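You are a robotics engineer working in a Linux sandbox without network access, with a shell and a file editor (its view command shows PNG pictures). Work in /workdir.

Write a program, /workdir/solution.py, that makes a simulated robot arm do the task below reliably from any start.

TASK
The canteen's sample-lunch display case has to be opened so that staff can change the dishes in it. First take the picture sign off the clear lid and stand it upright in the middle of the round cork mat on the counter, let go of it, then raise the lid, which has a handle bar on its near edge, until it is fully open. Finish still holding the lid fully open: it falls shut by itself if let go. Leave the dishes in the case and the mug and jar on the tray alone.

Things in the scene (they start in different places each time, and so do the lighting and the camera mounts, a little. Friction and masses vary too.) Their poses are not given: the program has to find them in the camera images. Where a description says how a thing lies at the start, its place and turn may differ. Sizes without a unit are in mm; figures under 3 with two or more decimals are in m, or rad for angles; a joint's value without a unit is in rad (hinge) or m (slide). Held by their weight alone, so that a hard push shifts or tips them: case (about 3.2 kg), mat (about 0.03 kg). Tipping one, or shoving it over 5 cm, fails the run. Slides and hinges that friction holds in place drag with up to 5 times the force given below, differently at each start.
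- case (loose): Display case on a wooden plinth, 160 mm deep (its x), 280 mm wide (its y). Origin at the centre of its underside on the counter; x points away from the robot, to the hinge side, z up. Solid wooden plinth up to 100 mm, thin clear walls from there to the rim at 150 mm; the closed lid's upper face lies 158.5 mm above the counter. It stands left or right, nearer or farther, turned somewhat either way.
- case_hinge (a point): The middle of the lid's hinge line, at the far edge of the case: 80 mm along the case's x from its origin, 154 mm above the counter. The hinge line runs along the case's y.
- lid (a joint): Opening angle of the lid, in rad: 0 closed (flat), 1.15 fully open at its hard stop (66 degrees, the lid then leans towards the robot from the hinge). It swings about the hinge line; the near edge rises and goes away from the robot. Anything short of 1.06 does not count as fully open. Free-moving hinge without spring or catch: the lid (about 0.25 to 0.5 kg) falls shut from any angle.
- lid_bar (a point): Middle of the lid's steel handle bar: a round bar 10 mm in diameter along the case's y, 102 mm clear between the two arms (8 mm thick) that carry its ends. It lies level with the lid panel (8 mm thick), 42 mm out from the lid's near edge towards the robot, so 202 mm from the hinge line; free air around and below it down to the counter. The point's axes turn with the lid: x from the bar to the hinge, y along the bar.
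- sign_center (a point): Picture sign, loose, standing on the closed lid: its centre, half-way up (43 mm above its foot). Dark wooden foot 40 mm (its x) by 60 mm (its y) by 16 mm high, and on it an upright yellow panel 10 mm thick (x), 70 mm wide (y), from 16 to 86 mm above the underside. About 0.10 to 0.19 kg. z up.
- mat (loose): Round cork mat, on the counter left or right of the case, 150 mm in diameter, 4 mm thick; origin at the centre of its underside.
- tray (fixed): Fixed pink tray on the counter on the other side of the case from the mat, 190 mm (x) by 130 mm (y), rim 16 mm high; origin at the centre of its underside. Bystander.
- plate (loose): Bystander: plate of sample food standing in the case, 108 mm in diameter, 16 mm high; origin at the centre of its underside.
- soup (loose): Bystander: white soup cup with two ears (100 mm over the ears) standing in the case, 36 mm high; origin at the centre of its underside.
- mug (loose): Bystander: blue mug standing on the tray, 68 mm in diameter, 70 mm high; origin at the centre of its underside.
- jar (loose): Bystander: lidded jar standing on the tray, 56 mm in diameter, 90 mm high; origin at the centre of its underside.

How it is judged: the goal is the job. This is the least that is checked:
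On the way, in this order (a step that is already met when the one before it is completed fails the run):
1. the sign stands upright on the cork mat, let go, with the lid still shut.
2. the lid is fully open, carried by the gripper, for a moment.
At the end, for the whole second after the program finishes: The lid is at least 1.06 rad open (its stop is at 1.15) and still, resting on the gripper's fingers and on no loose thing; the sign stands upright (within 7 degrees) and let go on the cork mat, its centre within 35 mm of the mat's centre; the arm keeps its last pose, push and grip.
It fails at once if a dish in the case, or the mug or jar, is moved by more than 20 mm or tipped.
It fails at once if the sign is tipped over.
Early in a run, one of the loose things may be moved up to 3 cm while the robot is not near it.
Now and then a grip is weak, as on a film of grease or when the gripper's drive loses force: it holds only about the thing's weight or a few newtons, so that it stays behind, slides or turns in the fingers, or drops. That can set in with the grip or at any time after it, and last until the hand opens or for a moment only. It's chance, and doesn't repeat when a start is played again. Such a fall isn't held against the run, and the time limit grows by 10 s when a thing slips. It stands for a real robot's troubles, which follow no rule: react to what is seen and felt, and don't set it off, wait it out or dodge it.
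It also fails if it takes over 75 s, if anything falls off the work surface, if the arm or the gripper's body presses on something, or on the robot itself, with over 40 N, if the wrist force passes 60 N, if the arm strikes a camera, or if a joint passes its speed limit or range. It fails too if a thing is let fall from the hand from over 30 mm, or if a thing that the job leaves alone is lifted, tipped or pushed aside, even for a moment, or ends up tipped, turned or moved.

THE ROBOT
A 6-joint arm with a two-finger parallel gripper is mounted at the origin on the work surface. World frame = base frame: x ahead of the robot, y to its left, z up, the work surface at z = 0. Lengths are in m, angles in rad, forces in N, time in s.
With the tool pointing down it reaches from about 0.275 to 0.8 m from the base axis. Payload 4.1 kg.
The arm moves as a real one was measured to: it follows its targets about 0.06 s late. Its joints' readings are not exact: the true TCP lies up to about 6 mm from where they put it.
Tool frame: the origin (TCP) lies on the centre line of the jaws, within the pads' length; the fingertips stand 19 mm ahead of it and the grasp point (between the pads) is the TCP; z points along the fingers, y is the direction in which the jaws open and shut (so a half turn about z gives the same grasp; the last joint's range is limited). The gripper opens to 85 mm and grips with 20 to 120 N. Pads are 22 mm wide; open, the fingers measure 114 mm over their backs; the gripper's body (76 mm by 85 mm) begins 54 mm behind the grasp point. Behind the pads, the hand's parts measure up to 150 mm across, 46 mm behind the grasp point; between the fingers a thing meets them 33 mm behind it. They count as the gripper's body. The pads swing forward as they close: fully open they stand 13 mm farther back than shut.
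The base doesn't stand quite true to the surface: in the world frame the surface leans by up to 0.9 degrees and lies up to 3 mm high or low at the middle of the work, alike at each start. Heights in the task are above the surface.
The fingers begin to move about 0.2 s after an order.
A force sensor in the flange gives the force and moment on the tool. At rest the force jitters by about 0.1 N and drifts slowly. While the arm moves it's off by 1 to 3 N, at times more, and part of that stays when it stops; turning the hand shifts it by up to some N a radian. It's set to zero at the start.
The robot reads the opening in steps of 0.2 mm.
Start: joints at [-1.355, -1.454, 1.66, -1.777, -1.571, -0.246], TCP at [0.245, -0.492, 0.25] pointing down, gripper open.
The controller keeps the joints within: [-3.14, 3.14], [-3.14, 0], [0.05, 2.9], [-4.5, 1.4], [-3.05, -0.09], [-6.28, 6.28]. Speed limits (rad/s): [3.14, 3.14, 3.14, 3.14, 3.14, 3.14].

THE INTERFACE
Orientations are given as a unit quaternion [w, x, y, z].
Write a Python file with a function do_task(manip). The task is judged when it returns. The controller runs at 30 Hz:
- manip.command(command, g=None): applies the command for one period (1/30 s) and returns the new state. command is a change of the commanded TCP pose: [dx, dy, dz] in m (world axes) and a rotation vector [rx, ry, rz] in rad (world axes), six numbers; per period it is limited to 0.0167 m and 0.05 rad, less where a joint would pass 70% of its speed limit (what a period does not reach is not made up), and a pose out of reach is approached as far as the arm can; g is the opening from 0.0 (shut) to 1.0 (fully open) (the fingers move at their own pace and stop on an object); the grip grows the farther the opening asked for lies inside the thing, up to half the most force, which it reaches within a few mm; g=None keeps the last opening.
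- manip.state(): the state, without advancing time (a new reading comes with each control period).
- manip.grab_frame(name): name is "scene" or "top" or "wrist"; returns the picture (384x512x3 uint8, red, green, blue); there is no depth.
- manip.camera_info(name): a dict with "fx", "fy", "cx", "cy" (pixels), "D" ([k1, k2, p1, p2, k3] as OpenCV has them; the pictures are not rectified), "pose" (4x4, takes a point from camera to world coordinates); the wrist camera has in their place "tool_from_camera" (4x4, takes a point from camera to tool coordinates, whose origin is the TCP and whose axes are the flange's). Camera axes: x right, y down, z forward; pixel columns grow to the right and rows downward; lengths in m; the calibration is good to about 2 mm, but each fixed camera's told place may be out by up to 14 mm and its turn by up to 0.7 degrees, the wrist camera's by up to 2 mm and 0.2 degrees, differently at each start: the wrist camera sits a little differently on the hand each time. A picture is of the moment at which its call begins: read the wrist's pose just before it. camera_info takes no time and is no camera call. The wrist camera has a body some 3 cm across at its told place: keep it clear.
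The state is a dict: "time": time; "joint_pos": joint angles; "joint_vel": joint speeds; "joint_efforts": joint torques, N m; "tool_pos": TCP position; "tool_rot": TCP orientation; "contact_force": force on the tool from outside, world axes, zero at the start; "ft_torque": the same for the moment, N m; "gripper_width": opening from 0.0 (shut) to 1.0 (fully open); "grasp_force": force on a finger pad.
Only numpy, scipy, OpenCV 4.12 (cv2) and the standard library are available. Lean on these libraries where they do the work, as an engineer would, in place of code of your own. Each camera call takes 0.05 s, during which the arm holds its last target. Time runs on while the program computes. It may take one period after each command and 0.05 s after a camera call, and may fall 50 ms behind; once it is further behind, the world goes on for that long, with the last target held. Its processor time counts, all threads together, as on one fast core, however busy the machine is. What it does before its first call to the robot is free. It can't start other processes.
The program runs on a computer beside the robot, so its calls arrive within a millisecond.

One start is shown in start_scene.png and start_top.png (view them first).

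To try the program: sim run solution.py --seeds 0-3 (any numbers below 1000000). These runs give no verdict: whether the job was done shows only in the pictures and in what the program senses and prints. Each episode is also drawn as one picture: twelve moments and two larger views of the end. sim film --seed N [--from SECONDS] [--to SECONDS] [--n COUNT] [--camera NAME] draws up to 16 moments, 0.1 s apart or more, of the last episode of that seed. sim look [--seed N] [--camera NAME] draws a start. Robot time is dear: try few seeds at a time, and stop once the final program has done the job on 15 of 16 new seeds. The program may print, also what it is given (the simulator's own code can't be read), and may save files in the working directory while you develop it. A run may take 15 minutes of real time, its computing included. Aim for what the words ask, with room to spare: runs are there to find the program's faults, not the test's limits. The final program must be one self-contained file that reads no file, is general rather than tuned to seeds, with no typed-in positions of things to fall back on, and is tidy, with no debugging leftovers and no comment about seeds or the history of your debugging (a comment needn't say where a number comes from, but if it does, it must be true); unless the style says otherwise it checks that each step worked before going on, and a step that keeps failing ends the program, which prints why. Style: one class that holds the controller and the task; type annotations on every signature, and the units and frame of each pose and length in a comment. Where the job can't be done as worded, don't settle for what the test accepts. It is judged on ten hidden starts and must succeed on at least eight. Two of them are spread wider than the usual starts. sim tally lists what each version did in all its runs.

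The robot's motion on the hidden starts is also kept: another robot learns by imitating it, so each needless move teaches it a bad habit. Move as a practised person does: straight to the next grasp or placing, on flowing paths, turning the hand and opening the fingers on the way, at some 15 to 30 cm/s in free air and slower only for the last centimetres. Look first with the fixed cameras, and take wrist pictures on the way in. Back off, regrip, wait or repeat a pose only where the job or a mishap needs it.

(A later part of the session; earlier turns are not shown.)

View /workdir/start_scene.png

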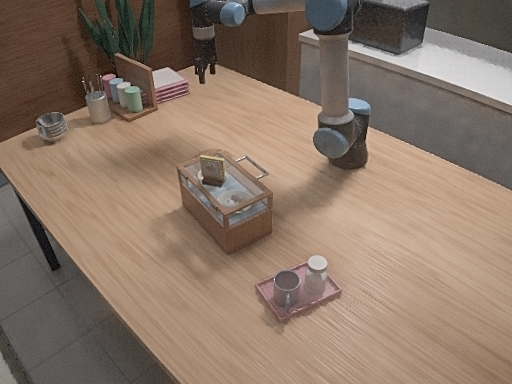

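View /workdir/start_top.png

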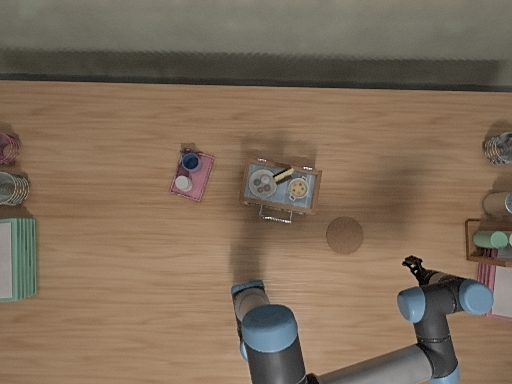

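```bash
cd /workdir; python3 - <<'E'
import pickle,cv2,numpy as np
R=[]
for s in (7,12):
    d=pickle.load(open(f'd/s{s}.pkl','rb'))
    R.append(np.hstack([cv2.resize(f[3][130:384,210:340,::-1],None,fx=3,fy=3,interpolation=cv2.INTER_CUBIC) for f in d['frames'][4:9]]))
cv2.imwrite('m0.png',np.vstack(R))
E
python3 show.py 12 f; for s in 7 12; do python3 show.py $s | grep -v ' lid '; done; python3 show.py 12 4 8.5 | awk 'NR%3==0'
```

View /workdir/m0.png

View /workdir/m.png

```text
0.00 STEP _survey
0.00 survey 0.673 11.087 0.717 [554.0 -78.0 0.0 0.0 0.0 -4.0] [571.5 -45.5 158.5 0.0 0.0 60.0] [482.0 -447.0 0.0 0.0 0.0 0.0]
0.00 STEP _reach_sign
2.07 case acquire 0.427
2.07 case 0.826 161 [555.5 -72.2 -1.1 -0.0 0.1 -3.4]
2.15 sign 31.436 0.865 170 [572.5 -36.5 157.1 -0.1 -0.1 62.0]
2.35 case 0.902 183 [556.0 -72.8 0.6 -0.0 0.1 -3.3]
2.43 sign 24.300 0.747 162 [572.6 -38.1 158.9 0.0 -0.0 61.7]
2.67 case 0.873 166 [556.7 -73.2 0.5 -0.0 0.1 -3.3]
2.75 sign 30.847 0.858 162 [573.4 -38.7 158.6 -0.0 -0.0 62.0]
3.45 STEP _grip_sign
3.78 held 3 0.745 [0.6 -0.4 59.1 -179.6 0.0 -90.0]
3.78 STEP _carry_sign
4.10 held 2 0.755 [0.7 -0.1 58.8 -179.5 0.0 -90.0]
5.78 held 2 0.887 [-0.9 0.4 65.0 -178.8 -0.0 -90.0]
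5.78 HELD CHANGED [-1.6 0.4 66.9 -179.2 -0.0 -90.0]
5.87 mat 0.528 0.850 133 [468.4 -450.5 2.1 0.0 0.0 0.0]
6.20 held 2 0.779 [-0.4 0.5 63.1 -179.8 -0.0 -90.0]
6.28 mat 0.488 0.853 116 [467.9 -450.7 3.1 0.0 -0.0 -0.0]
6.55 held 2 0.802 [-1.4 0.4 66.4 -178.2 -0.0 -90.0]
6.63 mat 0.424 0.730 111 [468.2 -450.8 2.4 0.0 -0.0 -0.0]
8.17 carry arrived [468.5 -451.4 67.3 -180.0 -0.8 -93.3] [468.5 -451.3 67.2 -180.0 -0.8 -93.3]
8.47 STEP _reach_bar
8.47 lean 0.611 -1.000 [0.0 0.4 0.0]
8.97 sign 27.209 0.772 189 [467.5 -451.4 0.5 -0.1 -0.1 -3.0]
10.45 case 0.760 104 [554.6 -74.0 1.2 0.0 0.1 -3.3]
10.70 case 0.857 154 [555.6 -71.4 0.1 0.0 0.1 -3.2]
10.98 case 0.772 136 [554.6 -73.1 0.7 0.0 0.0 -3.2]
11.57 STEP _raise_lid
14.37 stop 1.159
14.60 end [-1.8 -0.3 -2.0] 8.761 26.504
0.00 STEP _survey
0.00 survey 0.694 13.203 0.583 [602.0 24.0 0.0 0.0 0.0 -16.0] [574.5 14.0 158.5 0.0 0.0 82.5] [479.0 -306.0 0.0 0.0 0.0 0.0]
0.00 STEP _reach_sign
2.25 case acquire 0.381
2.25 case 0.810 142 [602.8 20.8 1.4 -0.0 0.1 -16.1]
2.33 sign 27.641 0.614 153 [577.7 9.1 159.3 -0.0 -0.0 83.2]
2.53 case 0.801 191 [603.3 20.9 1.1 -0.0 0.1 -16.1]
2.62 sign 28.867 0.742 194 [578.8 8.8 159.2 -0.0 -0.2 84.5]
2.82 case 0.774 186 [603.5 19.9 1.1 -0.0 0.1 -16.1]
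2.90 sign 31.876 0.841 164 [578.4 8.1 159.3 -0.0 -0.0 85.0]
3.60 STEP _grip_sign
3.93 held 3 0.760 [-0.0 0.7 63.1 179.9 0.0 -90.0]
3.93 STEP _carry_sign
4.25 held 2 0.779 [-0.1 -0.0 63.7 179.8 0.1 -90.0]
5.63 held 2 0.771 [-1.6 -0.5 68.4 -179.0 0.0 -90.0]
5.63 HELD CHANGED [-1.5 -0.5 66.2 -178.9 -0.0 -90.0]
5.72 mat 0.396 1.000 101 [472.4 -308.7 -1.9 0.0 -0.0 -0.0]
6.05 held 2 0.832 [-2.0 -0.4 69.7 -178.1 0.0 -90.0]
6.13 mat 0.452 1.000 116 [472.8 -308.1 -2.3 -0.0 -0.0 0.0]
6.40 held 2 0.850 [-2.3 -0.2 70.7 -177.3 -0.0 -90.0]
6.48 mat 0.293 0.964 110 [473.1 -308.2 -1.7 -0.0 -0.0 0.0]
7.68 carry touched [473.5 -308.0 66.3 -180.0 -1.1 73.9] [473.7 -308.0 66.1 -180.0 -1.1 73.9]
7.98 STEP _reach_bar
7.98 lean 0.611 1.000 [0.0 -0.7 0.0]
8.48 sign 27.161 0.843 185 [473.4 -307.3 0.1 -0.0 0.1 163.8]
9.90 case 0.955 133 [603.2 22.0 -0.2 -0.0 0.1 -16.1]
10.15 case 0.912 147 [602.3 25.2 1.0 0.0 0.0 -16.1]
10.43 case 0.733 135 [603.2 25.0 0.6 -0.0 0.0 -16.0]
11.05 STEP _raise_lid
13.82 stop 1.159
14.05 end [-2.1 0.2 -1.5] 8.761 26.615
4.08 v=0.021 [578.28   8.14 220.55] [ 0.53 -0.3  -1.62] g 8.2 w 9.2 f 49.5
4.18 v=0.080 [578.19   8.18 223.62] [ 0.14 -0.61 -2.12] g 8.2 w 9.2 f 49.5
4.33 v=0.140 [578.5    8.12 235.54] [ 0.79 -0.35 -3.56] g 8.2 w 9.2 f 49.5
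4.43 v=0.135 [577.99   7.45 246.74] [ 0.56  0.13 -1.42] g 8.2 w 9.2 f 49.5
4.53 v=0.123 [576.58   2.31 258.69] [ 0.56  0.08 -0.15] g 8.2 w 9.2 f 49.5
4.63 v=0.166 [573.17  -8.54 264.58] [ 0.76  0.13 -0.98] g 8.2 w 9.2 f 49.5
4.73 v=0.234 [567.73 -25.56 265.37] [ 0.86  0.6  -2.03] g 8.2 w 9.2 f 49.5
4.83 v=0.275 [560.37 -48.63 265.23] [ 0.48 -0.39 -0.28] g 8.2 w 9.2 f 49.5
4.93 v=0.280 [552.05 -75.   265.23] [ 1.49  0.3  -1.53] g 8.2 w 9.2 f 49.5
5.03 v=0.280 [ 543.58 -101.78  265.22] [ 0.81 -0.19 -0.87] g 8.2 w 9.2 f 49.5
5.13 v=0.275 [ 535.2  -128.44  265.29] [ 0.01 -1.02 -1.48] g 8.2 w 9.2 f 49.5
5.23 v=0.266 [ 526.91 -154.49  265.21] [ 0.51  0.04 -0.87] g 8.2 w 9.2 f 49.5
5.33 v=0.263 [ 518.91 -179.83  265.25] [ 1.12 -0.68 -1.74] g 8.2 w 9.2 f 49.5
5.43 v=0.269 [ 510.94 -205.    265.24] [ 0.82 -0.78 -1.59] g 8.2 w 9.2 f 49.5
5.53 v=0.272 [ 502.88 -230.73  263.9 ] [ 2.09 -0.23 -1.1 ] g 8.2 w 9.2 f 49.5
5.63 v=0.246 [ 495.09 -255.45  257.82] [ 1.42 -0.22 -1.81] g 8.2 w 9.2 f 49.5
5.78 v=0.231 [ 488.46 -275.68  247.1 ] [2.81 0.36 1.08] g 8.2 w 9.2 f 49.5
5.88 v=0.241 [ 481.63 -291.42  231.81] [ 3.   -1.42  0.51] g 8.2 w 9.2 f 49.5
5.98 v=0.268 [ 476.58 -302.37  210.35] [ 1.26 -1.96 -0.3 ] g 8.2 w 9.2 f 49.5
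6.13 v=0.276 [ 473.13 -307.66  178.26] [ 1.02 -0.25  2.65] g 8.2 w 9.2 f 49.5
6.23 v=0.244 [ 473.49 -308.58  157.27] [ 1.06 -0.2  -0.88] g 8.2 w 9.2 f 49.5
6.33 v=0.184 [ 473.12 -308.09  133.49] [ 2.13 -0.69 -2.9 ] g 8.2 w 9.2 f 49.5
6.48 v=0.137 [ 472.89 -307.68  112.91] [2.17 0.02 0.82] g 8.2 w 9.2 f 49.5
6.58 v=0.099 [ 473.37 -308.03  103.36] [ 1.82 -0.84 -1.59] g 8.2 w 9.2 f 49.5
6.68 v=0.073 [ 473.35 -307.96   93.78] [ 1.73 -0.28 -0.76] g 8.2 w 9.2 f 49.5
6.78 v=0.054 [ 473.46 -308.     86.88] [ 2.09  0.05 -0.71] g 8.2 w 9.2 f 49.5
6.88 v=0.041 [ 473.54 -308.04   81.71] [ 1.88 -0.02 -1.31] g 8.2 w 9.2 f 49.5
6.98 v=0.030 [ 473.54 -307.99   77.85] [ 2.77  0.27 -0.83] g 8.2 w 9.2 f 49.5
7.08 v=0.022 [ 473.56 -308.03   74.99] [ 2.43 -0.02 -1.02] g 8.2 w 9.2 f 49.5
7.18 v=0.017 [ 473.56 -308.03   72.85] [ 1.6  -0.42 -0.7 ] g 8.2 w 9.2 f 49.5
7.28 v=0.014 [ 473.58 -308.05   71.27] [ 1.71 -0.25 -0.81] g 8.2 w 9.2 f 49.5
7.38 v=0.014 [ 473.58 -308.02   69.84] [ 2.09 -0.35 -0.34] g 8.2 w 9.2 f 49.5
7.48 v=0.014 [ 473.57 -308.05   68.44] [ 2.11 -0.52 -0.67] g 8.2 w 9.2 f 49.5
7.58 v=0.014 [ 473.58 -308.05   67.05] [ 2.07 -0.43 -0.49] g 8.2 w 9.2 f 49.5
7.68 v=0.023 [ 473.72 -308.05   66.07] [-0.22  3.04  9.72] g 8.2 w 9.2 f 51.1
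7.78 v=0.000 [ 473.56 -307.99   66.34] [ 2.26 -0.57 -0.19] g 32.0 w 9.2 f 49.6
7.88 v=0.000 [ 473.56 -307.99   66.33] [ 2.43 -0.58  0.13] g 32.0 w 9.2 f 49.6
7.98 v=0.000 [ 473.52 -307.95   66.28] [ 2.03 -0.55  0.34] g 32.0 w 22.6 f 0.0
8.08 v=0.021 [ 473.48 -307.91   66.61] [ 1.84 -0.54 -0.18] g 32.0 w 32.0 f 0.0
8.18 v=0.080 [ 473.41 -307.85   69.75] [ 2.43 -0.51 -1.39] g 32.0 w 32.0 f 0.0
8.28 v=0.152 [ 473.36 -307.81   79.05] [ 2.2  -1.03 -1.09] g 32.0 w 32.0 f 0.0
8.38 v=0.222 [ 473.38 -307.82   95.52] [ 3.15 -0.99 -1.28] g 32.0 w 32.0 f 0.0
8.48 v=0.271 [ 473.43 -307.84  118.76] [ 1.91  0.54 -0.76] g 32.0 w 32.0 f 0.0
```

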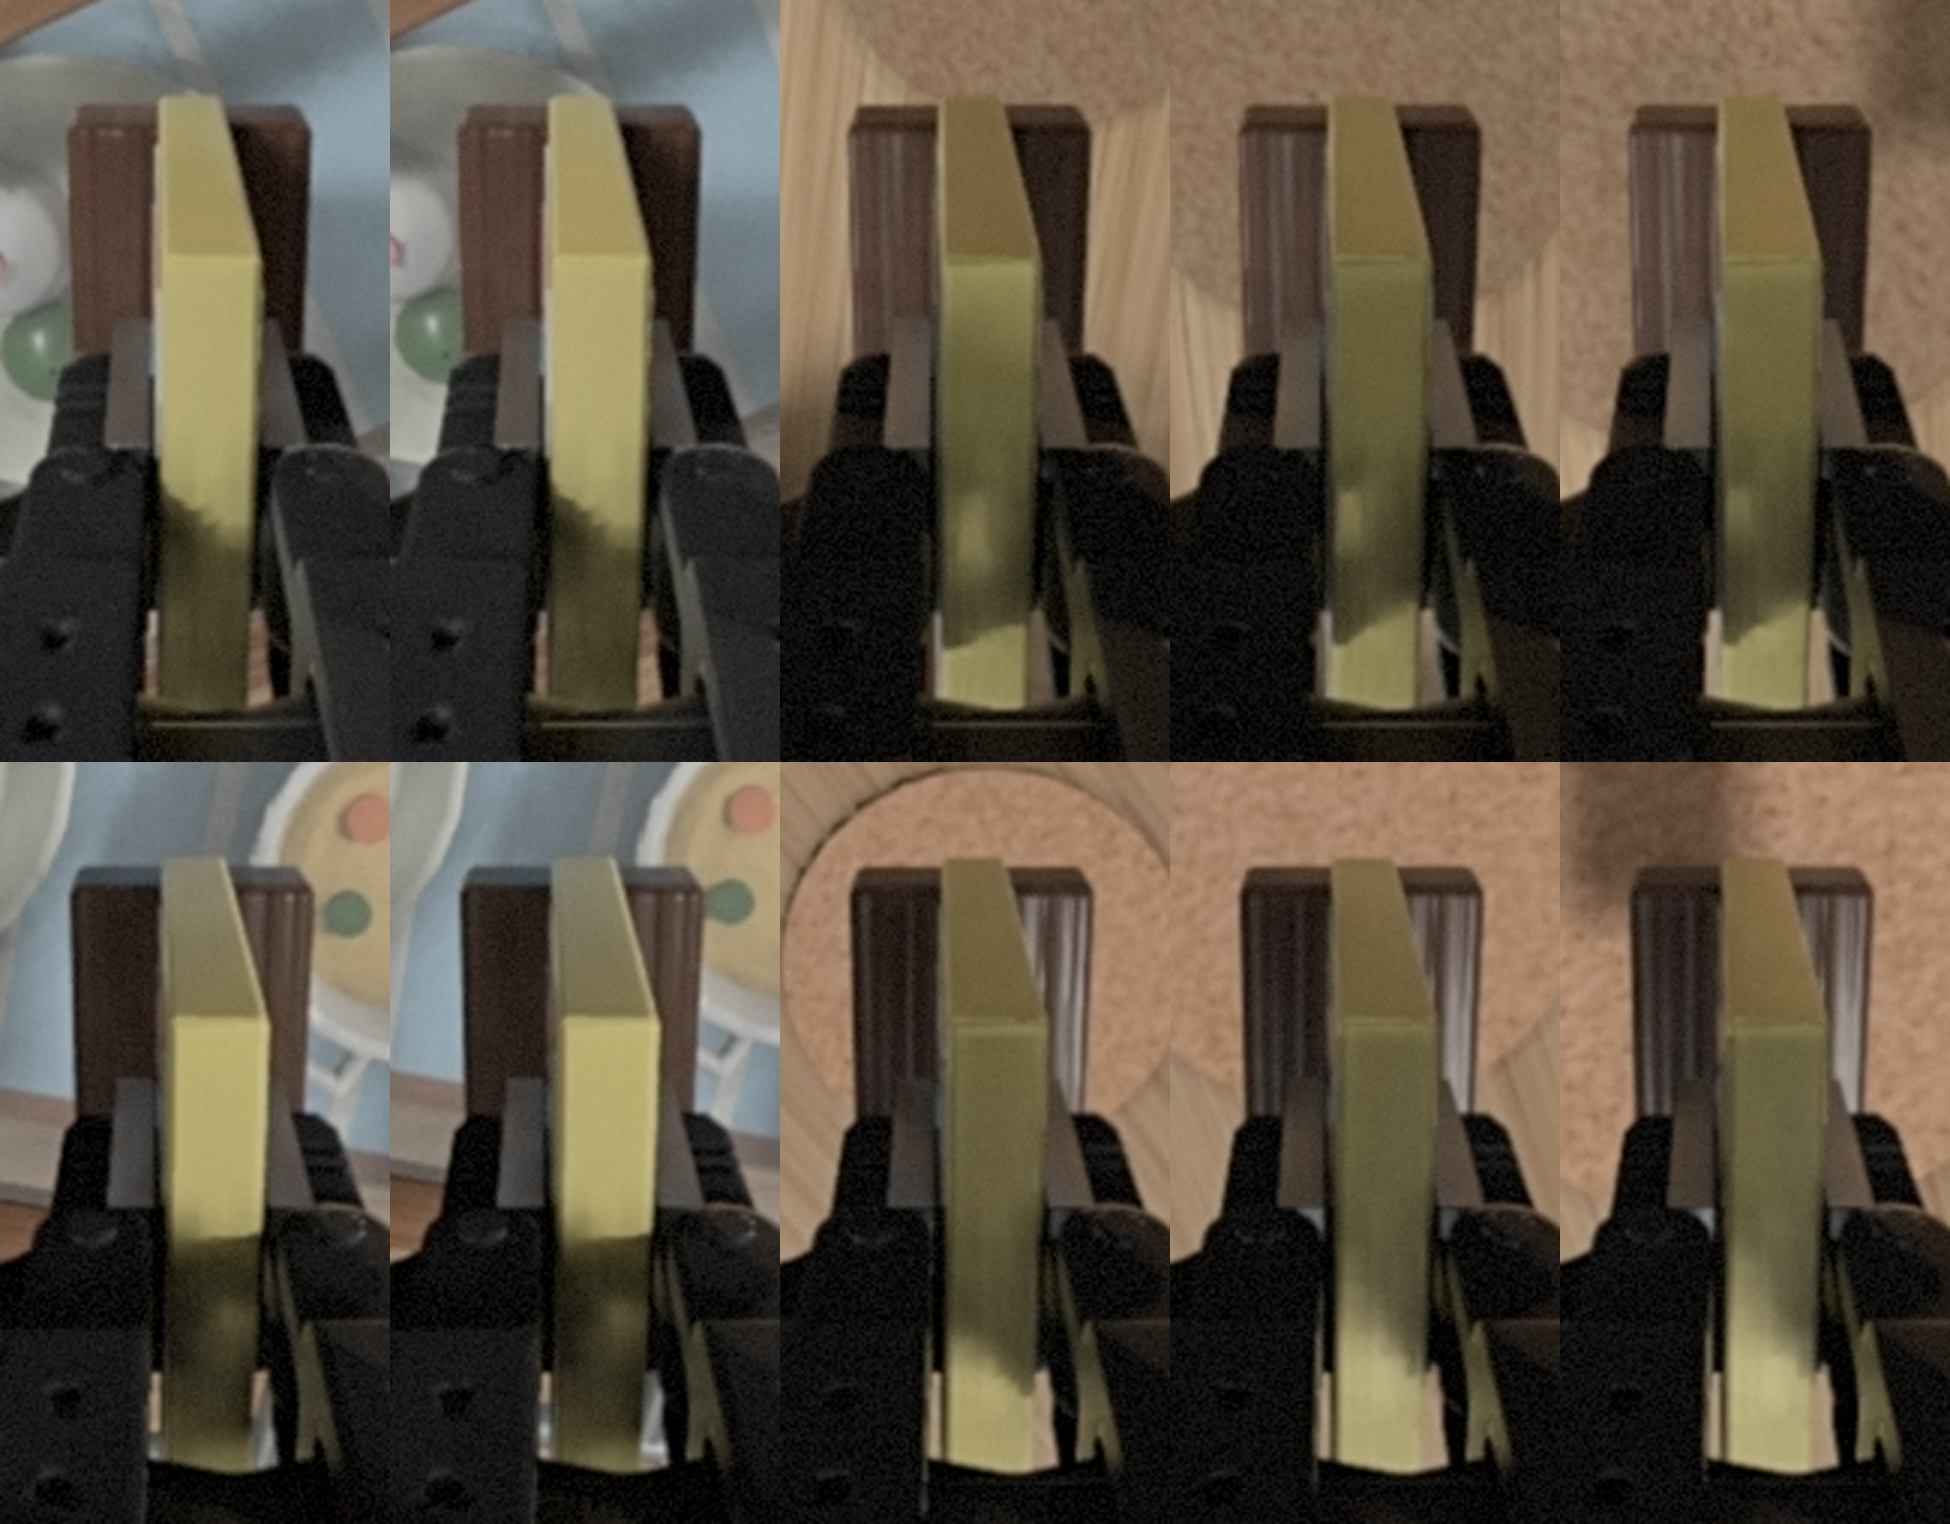

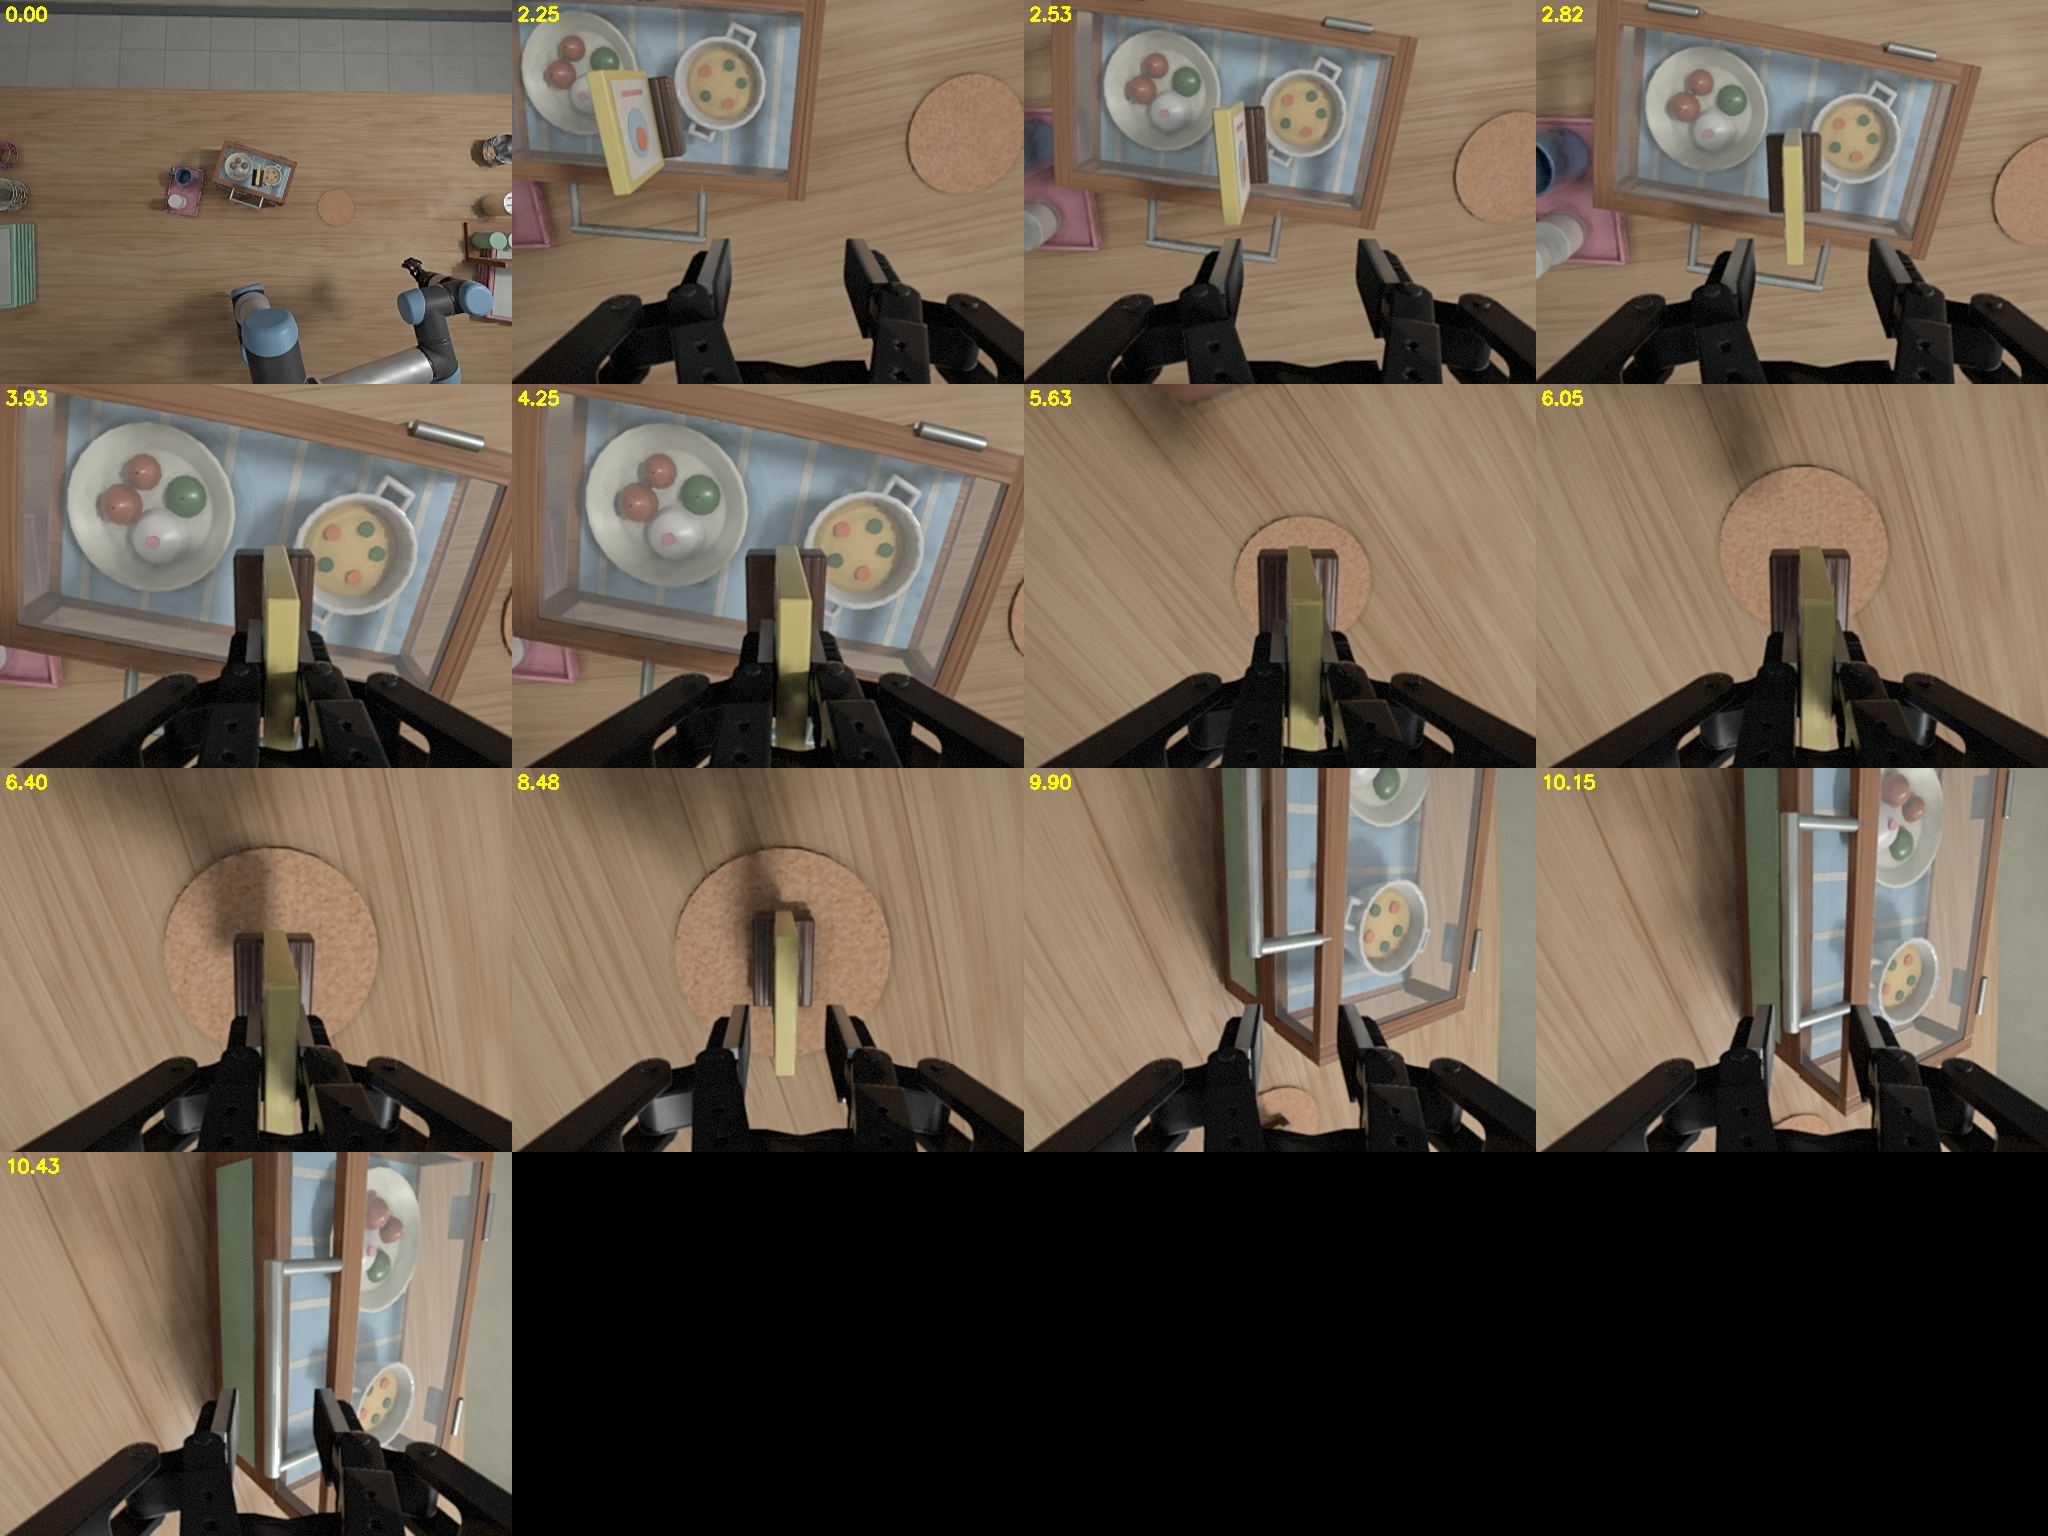

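```bash
cd /workdir; python3 - <<'E'
s=open('vis.py').read()
s=s.replace("""solids: Sequence[Solid]) -> tuple[Array, float, int]:
    \"\"\"Refines""","""solids: Sequence[Solid], pivot: Sequence[float] = (0.0, 0.0, 0.0)) -> tuple[Array, float, int]:
    \"\"\"Refines""")
s=s.replace("""    `spread` is the guess's uncertainty along and about its own axes (m, rad). Returns the pose, the share
    of the visible samples that lie on an edge, and the number of visible samples.""","""    `spread` is the guess's uncertainty along and about its own axes (m, rad) at its own point `pivot` (m).
    Returns the pose, the share of the visible samples that lie on an edge, and the number of visible samples.""")
s=s.replace("""    axes = np.kron(np.eye(2), guess[:3, :3])
    prior = axes / np.square(spread) @ axes.T
""","""    at_pivot = np.kron(np.eye(2), guess[:3, :3].T)
    at_pivot[:3, 3:] = np.cross(pivot, np.eye(3)) @ guess[:3, :3].T
    prior = at_pivot.T / np.square(spread) @ at_pivot
""")
s=s.replace("""def best_fit(shot: Shot, guesses: Sequence[Array], spread: Sequence[float], outline: Array,
             own_boxes: Sequence[Box], solids: Sequence[Solid]) -> tuple[Array, float, int]:""","""def best_fit(shot: Shot, guesses: Sequence[Array], spread: Sequence[float], outline: Array, own_boxes: Sequence[Box],
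             solids: Sequence[Solid], pivot: Sequence[float] = (0.0, 0.0, 0.0)) -> tuple[Array, float, int]:""")
s=s.replace("fit_outline(shot, guess, spread, outline, own_boxes, solids) for","fit_outline(shot, guess, spread, outline, own_boxes, solids, pivot) for")
s=s.replace('''    red, green, blue = cv2.split(colours)
    yellow = np.clip(np.minimum(red, green) - blue - 1.5 * abs(red - green), 0, None) * seen
''','''    yellow = np.clip(yellowness(colours), 0, None) * seen
''')
s=s.replace('''def best_cell(''','''def yellowness(colours: Array) -> Array:
    """High for the sign's panel, low for wood and cork."""
    red, green, blue = cv2.split(colours)
    return np.minimum(red, green) - blue - 1.5 * abs(red - green)


def best_cell(''')
s=s.replace('''def mat_outline()''','''def sign_rests() -> list[Array]:
    """The poses in which the sign can rest on a level floor, its panel's centre over the origin.

    These are upright, on a face (on the edges of foot and panel), and on the panel's side.
    """
    corners = np.vstack([list(itertools.product(*zip(low, high))) for low, high in SIGN_BOXES])
    rests = []
    for rotvec in ((0, 0, 0), (0, math.pi / 2 + math.atan2(0.015, 0.070), 0), (math.pi / 2, 0, 0)):
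        rest = pose_of((0, 0, 0), rotvec)
        rest[:3, 3] = -np.r_[apply(rest, PANEL_CENTRE)[:2], apply(rest, corners)[:, 2].min()]
        rests.append(rest)
    return rests


def mat_outline()''')
s=s.replace("SIGN_BOXES = [","PANEL_CENTRE = np.array([0.0, 0.0, 0.051])\nSIGN_BOXES = [")
s+='''

def find_stray_sign(shot: Shot, floors: Sequence[Array], solids: Sequence[Solid]) -> tuple[Array, float]:
    """World pose of the sign, standing or fallen, within 0.2 m of one of `floors` (world points, m, on level faces).

    The yellowest places are tried with every way of resting and every heading. Returns the pose and a score.
    """
    colours = cv2.GaussianBlur(cv2.undistort(shot["rgb"], shot["K"], shot["D"]), (0, 0), 1.5).astype(np.float32)
    yellow, brightness = yellowness(colours), colours.max(axis=2)
    evidence = np.clip(np.dstack([(0.75 - brightness / np.median(brightness)) / 0.2,
                                  (yellow - max(np.median(yellow), 0.0) - 3.0) / 15.0]), 0, 1)
    edge = SIGN_OUTLINE[::4, :3]
    on_panel = (abs(edge[:, 0]) < 0.0051) & (edge[:, 2] > 0.0159)
    marks = edge + 0.002 * np.sign(np.where(on_panel[:, None], PANEL_CENTRE, (0.0, 0.0, 0.008)) - edge)
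    shifts = 0.006 * np.array(list(itertools.product(range(-6, 7), range(-6, 7), [0])))
    eye, to_pixels = shot["pose"][:3, 3], shot["K"] @ shot["pose"][:3, :3].T
    candidates = []
    for floor, rest in itertools.product(floors, sign_rests()):
        view, points, seen = plan_view(shot, floor + apply(rest, PANEL_CENTRE), (0.2, 0.2), 0.005, solids)
        yellow = yellowness(view)
        mass = cv2.GaussianBlur(np.clip(yellow - max(np.median(yellow), 0.0) - 8.0, 0, None) * seen, (0, 0), 5.0)
        place = np.r_[points.reshape(-1, 3)[np.argmax(mass), :2], floor[2]]
        for yaw in np.radians(np.arange(0, 360, 10)):
            pose = pose_of(place, (0, 0, yaw)) @ rest
            shown = unhidden({**shot, "solids": []}, apply(pose, edge), [(pose, SIGN_BOXES)])
            rays = (apply(pose, marks[shown]) - eye) @ to_pixels.T + (shifts @ to_pixels.T)[:, None]
            values = cv2.remap(evidence, np.float32(rays[..., :2] / rays[..., 2:]), None, cv2.INTER_LINEAR)
            score = values[:, ~on_panel[shown], 0].mean(axis=1) * values[:, on_panel[shown], 1].mean(axis=1)
            candidates.append((score.max(), moved(pose, np.r_[shifts[np.argmax(score)], 0, 0, 0])))
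    results = []
    for colour_score, guess in sorted(candidates, key=lambda candidate: -candidate[0])[:16]:
        upward = abs(guess[2, :3])
        spread = np.r_[0.006 - 0.004 * upward, 0.02 + 0.1 * upward]
        pose, share, count = fit_outline(shot, guess, spread, SIGN_OUTLINE, SIGN_BOXES, solids, PANEL_CENTRE)
        results.append((pose, share * (count > 80) * (colour_score > 0.1)))
        DBG('cand', colour_score, share, count, pose)
    return max(results, key=lambda result: result[1])
'''
open('vis.py','w').write(s)

s=open('ctl.py').read()
s=s.replace("""        pose, share, _ = best_fit(shot, guesses, (0.0015, 0.003, 0.008, 0.04, 0.003, 0.003), SIGN_OUTLINE, SIGN_BOXES, [])
""","""        pads = np.linalg.inv(self.held)[:3, 3]
        pose, share, _ = best_fit(shot, guesses, spread, SIGN_OUTLINE, SIGN_BOXES, [], pads)
""")
s=s.replace("""slides: Sequence[float], turns: Sequence[float]) -> tuple[Array, float]:""","""slides: Sequence[float], turns: Sequence[float],
                  spread: Sequence[float] = (0.0008, 0.0002, 0.006, 0.04, 0.002, 0.002)) -> tuple[Array, float]:""")
s=s.replace("self._fit_held(shot, (0.0, -0.004, 0.004), (0.0,))","self._fit_held(shot, (0.0, -0.003, 0.003), (0.0,), (0.0015, 0.003, 0.001, 0.002, 0.002, 0.002))")
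s=s.replace("""PINCH = 0.0082  # m, the gap asked for on the 10 mm panel or bar: firm, yet it slides before the wrist is overloaded
""","""PANEL_PINCH = 0.009  # m, the gap asked for on the 10 mm panel: a moderate grip
BAR_PINCH = 0.0083  # m, likewise on the 10 mm bar
""")
s=s.replace("(0.006, lambda: self._set_gap(PINCH))","(0.006, lambda: self._set_gap(PANEL_PINCH))").replace("(0.004, lambda: self._set_gap(PINCH))","(0.004, lambda: self._set_gap(BAR_PINCH))")
s=s.replace('''    def _pinch(self) -> bool:
        """Closes the fingers; tells whether they hold something firmly."""
        self.gap = PINCH''','''    def _pinch(self, gap: float) -> bool:
        """Closes the fingers to `gap` (m); tells whether they hold something firmly."""
        self.gap = gap''')
s=s.replace("if self._pinch():","if self._pinch(PANEL_PINCH):").replace("if not self._pinch():","if not self._pinch(BAR_PINCH):")
a=s.index("    def _search_sign"); b=s.index("    def _sign_placed")
s=s[:a]+'''    def _search_sign(self) -> Step:
        """Rises to look for the sign wherever it has got to, and decides what has to be done with it."""
        if self.held is not None:
            self.sign, self.held = self._tool() @ self.held, None
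        self._open(max(self.gap, 0.032))
        back = apply(self.target, (0, 0, -0.06))
        across = self.target[:3, 1]
        view = hand_down(np.r_[self.sign[:2, 3], 0.31], math.atan2(across[1], across[0]) + math.pi / 2)
        if np.linalg.norm(view[:3, 3] - self.target[:3, 3]) < 0.02:  # nothing was found from here: look from the other side
            view, back = view @ pose_of((0, 0, 0), (0, 0, math.copysign(2.5, self.state["joint_pos"][5] * -1))), view[:3, 3]
        self._glide(lambda: view, [(back, 0.04)], (0.04, 0.0), [(-0.06, lambda: self._set_gap(FULL_GAP))])
        self._hold(0.1)
        shot = self._shoot("wrist")
        floors = [np.r_[view[:2, 3], self.mat[2, 3] + MAT_TOP / 2]]
        if self._case_distance(np.r_[view[:2, 3], LID_TOP]) < 0.1:
            floors.append(np.r_[view[:2, 3], apply(self.case, (0, 0, LID_TOP))[2]])
        pose, score = find_stray_sign(shot, floors, [(self.case, CASE_BOXES)])
        DBG('stray', score, pose)
        if score < 0.5:
            return self._retry("the sign cannot be found", self._search_sign)
        self.sign = pose
        self.confirmed.add("sign")
        self._read_mat(shot)
        if pose[2, 2] > 0.98:
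            if self._sign_placed():
                return self._reach_bar
            if all(self._clear(hand_down(apply(pose, (0, 0, SIGN_TOP - GRIP_DEPTH)), yaw_of(pose) + flip), 0.048)
                   for flip in (-math.pi / 2, math.pi / 2)):
                return self._reach_sign
        return self._rescue_sign

    def _case_distance(self, points: Array) -> Array:
        """Distance (m) of world points (m) from the shut case with its handle."""
        local = apply(np.linalg.inv(self.case), points)
        return np.min([np.linalg.norm(local - np.clip(local, low, high), axis=-1)
                       for low, high in (*CASE_BOXES, HANDLE_BOX)], axis=0)

    def _clear(self, tool: Array, gap: float) -> bool:
        """Whether a world pose of the tool, with a finger gap (m), is within easy reach and clear of the case."""
        balls = np.array([(0, side * y, z, radius) for side in (-1, 1)  # tool frame: centre and radius, m
                          for y, z, radius in ((gap / 2 + 0.007, -0.004, 0.014), (gap / 4 + 0.03, -0.046, 0.028))]
                         + [(0, 0, -0.09, 0.048), (0.074, 0, -0.124, 0.03), (0, 0, -0.17, 0.055),
                            (0, 0, -WRIST_LENGTH, 0.15)])
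        wrist = np.linalg.norm(apply(tool, (0, 0, -WRIST_LENGTH))[:2])
        return 0.29 < wrist < 0.8 and bool(np.all(self._case_distance(apply(tool, balls[:, :3])) > balls[:, 3] + 0.003))

    def _plan_rescue(self) -> tuple[Array, Array, float]:
        """World poses of the tool for taking up and setting down a stray sign, and the width gripped (m).

        A fallen sign is taken with the hand leaning one way and stood on the mat with it leaning the other way.
        Where the case is in the way of that, it is first moved to the mat as it lies.
        """
        tipped = math.acos(np.clip(self.sign[2, 2], -1, 1))
        plans = []
        for axis, flip in itertools.product((0, 1), (-1, 1)):
            jaws = flip * self.sign[:3, axis]
            if abs(jaws[2]) > 0.35:
                continue
            width = 2 * PANEL_HALF[axis]
            gap = min(width + 0.038, FULL_GAP)
            point = apply(self.sign, (0, 0, 0.036 if tipped > 0.5 else SIGN_TOP - GRIP_DEPTH)) + (0, 0, 0.005)
            straight = hand_down(point, math.atan2(jaws[1], jaws[0]) + math.pi / 2)
            fall = np.cross((0, 0, 1), self.sign[:3, 2]) * tipped / max(math.sin(tipped), 1e-6)  # rotation vector, rad
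            leaning = moved(straight, np.r_[0, 0, 0, fall / 2])
            for yaw, stand in itertools.product(np.radians(np.arange(0, 360, 20)), (True, False)):
                turned = moved(moved(self.sign, np.r_[0, 0, 0, -fall * stand]), np.array([0, 0, 0, 0, 0, yaw]))
                turned[:3, 3] += (self.mat[:3, 3] + (0, 0, MAT_TOP - 0.006)
                                  - np.r_[apply(turned, PANEL_CENTRE)[:2], apply(turned, SIGN_OUTLINE[:, :3])[:, 2].min()])
                carry = turned @ np.linalg.inv(self.sign)
                take = leaning if stand else straight
                if all(self._clear(tool, gap) for tool in (take, carry @ take, carry @ leaning)):
                    cost = np.linalg.norm(difference(take, self.target)[3:]) + 0.5 * abs(wrapped(yaw)) + 10 * (not stand)
                    plans.append((cost, take, carry @ take, width))
        if not plans:
            raise RuntimeError("the sign lies where the hand cannot take it")
        return min(plans, key=lambda plan: plan[0])[1:]

    def _rescue_sign(self) -> Step:
        """Brings a sign that has fallen over, or stands close against the case, to the mat."""
        take, put, width = self._plan_rescue()
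        DBG('rescue', take, put, width)
        self.gap = min(width + 0.038, FULL_GAP)
        before = apply(take, (0, 0, -0.07))
        above = np.r_[before[:2], max(before[2] + 0.02, LID_TOP + 0.06)]
        if self._glide(lambda: take, [(above, 0.05), (before, 0.03)], (0.0, 0.12)) != "arrived" or not self._pinch(width - 0.004):
            self._open(min(width + 0.038, FULL_GAP))
            return self._retry("the stray sign could not be gripped", self._search_sign)
        self.held = np.linalg.inv(take) @ self.sign
        near_case = self._case_distance(take[:3, 3]) < 0.15
        high = max(take[2, 3] + 0.08, (LID_TOP + 0.08) * near_case)
        self._glide(lambda: put, [(np.r_[take[:2, 3], high], 0.04), (np.r_[put[:2, 3], high], 0.04)],
                    (high - take[2, 3] - 0.04, high - put[2, 3] - 0.04), trouble=lambda left: self._empty(), feel=0.014)
        self._open(min(width + 0.022, FULL_GAP))
        self._hold(0.2)
        return self._retry("the stray sign was moved and has to be looked at", self._search_sign)

'''+s[b:]
a=s.index("def _UP"); b=s.index("def do_task"); s=s[:a]+s[b:]
s=s.replace("GRIP_DEPTH =","WRIST_LENGTH = 0.26  # m, from the TCP back to where the last two joints' axes meet\nGRIP_DEPTH =",1)
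s=s.replace("""self._hold(1.5, lambda: self._width() > 0.7 * gap)""","""self._hold(1.5, lambda: self._width() > gap - 0.009)""")
open('ctl.py','w').write(s)
s=open('vis.py').read()
s=s.replace("SIGN_TOP = 0.086","HANDLE_BOX = (np.array([-0.127, -0.059, 0.149]), np.array([-0.080, 0.059, 0.159]))\nSIGN_TOP = 0.086")
open('vis.py','w').write(s)
E
cat > fault.py <<'E'


# ---- fault injection: loosen the fingers for a while, some time after the n-th grip
_cmd=_M.command
def _faulty(s,c,g=None):
    if not hasattr(s,'k'):
        s.k=0; s.t0=None; s.prev=False; s.g=g
        import json; s.plan=json.load(open('/workdir/fault.json'))
    r=s.log[-1][2] if s.log else s.m.state()
    on=r['grasp_force']>12
    if g*85>20: s.prev=False
    if on and not s.prev: s.k+=1; s.prev=True; s.tg=r['time']
    nth,delay,dur,gap=s.plan
    if s.k==nth and s.t0 is None: s.t0=s.tg+delay
    act=s.t0 is not None and s.t0<=r['time']<s.t0+dur and g*85<20
    return _cmd(s,c,gap/85 if act else g)
_M.command=_faulty
E
echo '[1,1.0,0.3,10.6]' > fault.json; ./go.sh 15 fault.py;  python3 show.py 15 | grep -v ' lid '; python3 show.py 15 f 4 24
```

View /workdir/m.png

```text
seed 15: ran (19.67 s, 0.23 s of it while the program computed)
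  peaks (forces smoothed over 0.04 s; joint_speed as a share of its limit): {'wrist_N': 9.92, 'joint_speed': 0.5}
    5.7 s: the sign fell from the fingers; trying again.
1 run
0.00 STEP _survey
0.00 survey 0.630 10.192 0.359 [554.0 24.0 0.0 0.0 0.0 -16.0] [591.5 46.5 158.5 0.0 0.0 120.0] [467.0 312.0 0.0 0.0 0.0 0.0]
0.00 STEP _reach_sign
2.38 case acquire 0.525
2.38 case 0.472 176 [558.1 27.8 0.8 0.0 0.0 -13.8]
2.47 sign 7.520 0.267 165 [553.7 10.9 158.5 0.0 -0.0 136.0]
2.63 case acquire 0.586
2.63 case 0.657 201 [557.6 25.1 1.5 -0.0 0.2 -13.6]
2.72 sign 27.220 0.729 207 [592.5 46.5 159.9 -0.0 0.1 117.4]
2.95 case 0.806 155 [557.3 24.8 0.1 -0.1 0.2 -13.6]
3.03 sign 27.439 0.730 189 [593.3 45.4 158.3 -0.1 0.2 116.6]
3.73 STEP _grip_sign
4.07 held 3 0.782 [-0.8 -1.2 64.0 180.0 0.0 90.0]
4.07 STEP _carry_sign
4.38 held 2 0.782 [-1.1 -0.0 64.0 179.7 0.0 90.0]
5.70 carry halted [486.5 270.8 253.7 -180.0 0.0 -116.4] [487.0 269.6 254.5 180.0 0.0 -116.7]
5.70 STEP _search_sign
6.93 cand 0.543 0.865 178 [567.7 240.6 1.2 0.0 -0.8 46.1]
6.93 cand 0.526 0.848 178 [567.7 240.5 1.3 -0.0 -0.7 46.4]
6.93 cand 0.495 0.871 178 [567.7 240.5 1.3 0.0 0.7 -133.6]
6.93 cand 0.467 0.871 178 [567.8 240.6 1.2 -0.0 0.8 -133.9]
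6.93 cand 0.389 0.452 186 [571.0 243.6 2.0 0.0 -0.1 60.8]
6.93 cand 0.359 0.428 159 [570.2 240.9 2.0 0.1 -0.1 32.5]
6.93 cand 0.348 0.450 160 [569.9 240.7 1.9 -0.0 -0.0 -146.4]
6.93 cand 0.344 0.452 186 [571.0 243.7 2.0 -0.0 0.0 -119.1]
6.93 cand 0.343 0.364 176 [536.8 263.5 36.9 89.9 0.0 61.6]
6.93 cand 0.336 0.461 178 [537.5 273.5 36.9 90.1 -0.2 46.9]
6.93 cand 0.281 0.355 152 [571.1 232.2 2.1 -0.1 -0.0 22.0]
6.93 cand 0.277 0.276 152 [570.6 238.9 2.0 0.1 -0.0 -158.7]
6.93 cand 0.271 0.343 175 [534.6 262.8 36.9 90.0 -0.1 67.8]
6.93 cand 0.243 0.368 174 [538.3 250.7 36.7 89.8 0.2 89.4]
6.93 cand 0.228 0.351 174 [538.1 252.8 36.9 89.9 0.0 80.9]
6.93 cand 0.220 0.492 189 [570.3 245.3 2.1 -0.3 0.1 -110.5]
6.93 stray 0.871 [567.7 240.5 1.3 0.0 0.7 -133.6]
6.93 mat 0.336 0.538 145 [485.2 317.7 0.5 0.0 -0.0 0.0]
6.93 STEP _reach_sign
7.88 case 0.792 24 [558.0 24.4 0.5 -0.0 0.2 -13.6]
7.96 sign 27.158 0.789 152 [568.1 239.7 1.0 0.0 0.1 -133.8]
8.39 case 0.680 25 [558.0 23.5 -0.2 -0.1 0.2 -13.6]
8.47 sign 29.415 0.838 191 [568.0 238.5 0.9 -0.0 0.0 -133.4]
8.61 case 0.000 19 [557.3 24.8 0.1 -0.1 0.2 -13.6]
8.69 sign 31.363 0.804 163 [568.6 237.5 0.7 0.0 -0.0 -133.6]
9.36 STEP _grip_sign
9.69 held 3 0.880 [-2.0 0.0 61.1 180.0 -0.0 90.0]
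9.69 STEP _carry_sign
9.78 held 2 0.930 [-2.2 -0.0 61.6 179.8 0.0 90.0]
9.86 mat 0.046 0.250 56 [530.2 258.8 0.2 -0.0 -0.0 -0.0]
10.06 held 2 0.920 [-2.4 -0.0 61.4 179.6 0.0 90.0]
10.61 held 2 0.909 [-2.5 -0.1 61.4 179.5 0.0 90.0]
10.69 mat 0.083 0.244 78 [586.3 282.2 -1.2 0.0 0.0 -0.0]
11.22 held 2 0.929 [-2.3 -0.2 61.5 179.7 0.0 90.0]
11.31 mat 0.174 0.412 85 [485.1 318.0 0.7 -0.0 0.0 0.0]
12.38 carry touched [467.3 311.7 64.9 180.0 -0.0 -103.6] [467.5 311.8 64.6 -180.0 0.0 -103.6]
12.71 STEP _reach_bar
12.71 lean 0.611 -1.000 [0.0 1.1 0.0]
13.21 sign 26.773 0.769 186 [467.5 313.8 3.9 -0.1 0.0 166.4]
14.22 case 0.851 134 [555.0 20.7 1.4 -0.1 0.1 -13.6]
14.47 case 0.745 137 [553.4 20.8 1.4 -0.0 0.0 -13.6]
14.76 case 0.836 134 [552.0 21.1 1.0 -0.1 0.1 -13.5]
15.34 STEP _raise_lid
18.14 stop 1.159
18.38 end [-1.9 -0.2 -1.7] 8.761 24.563
```

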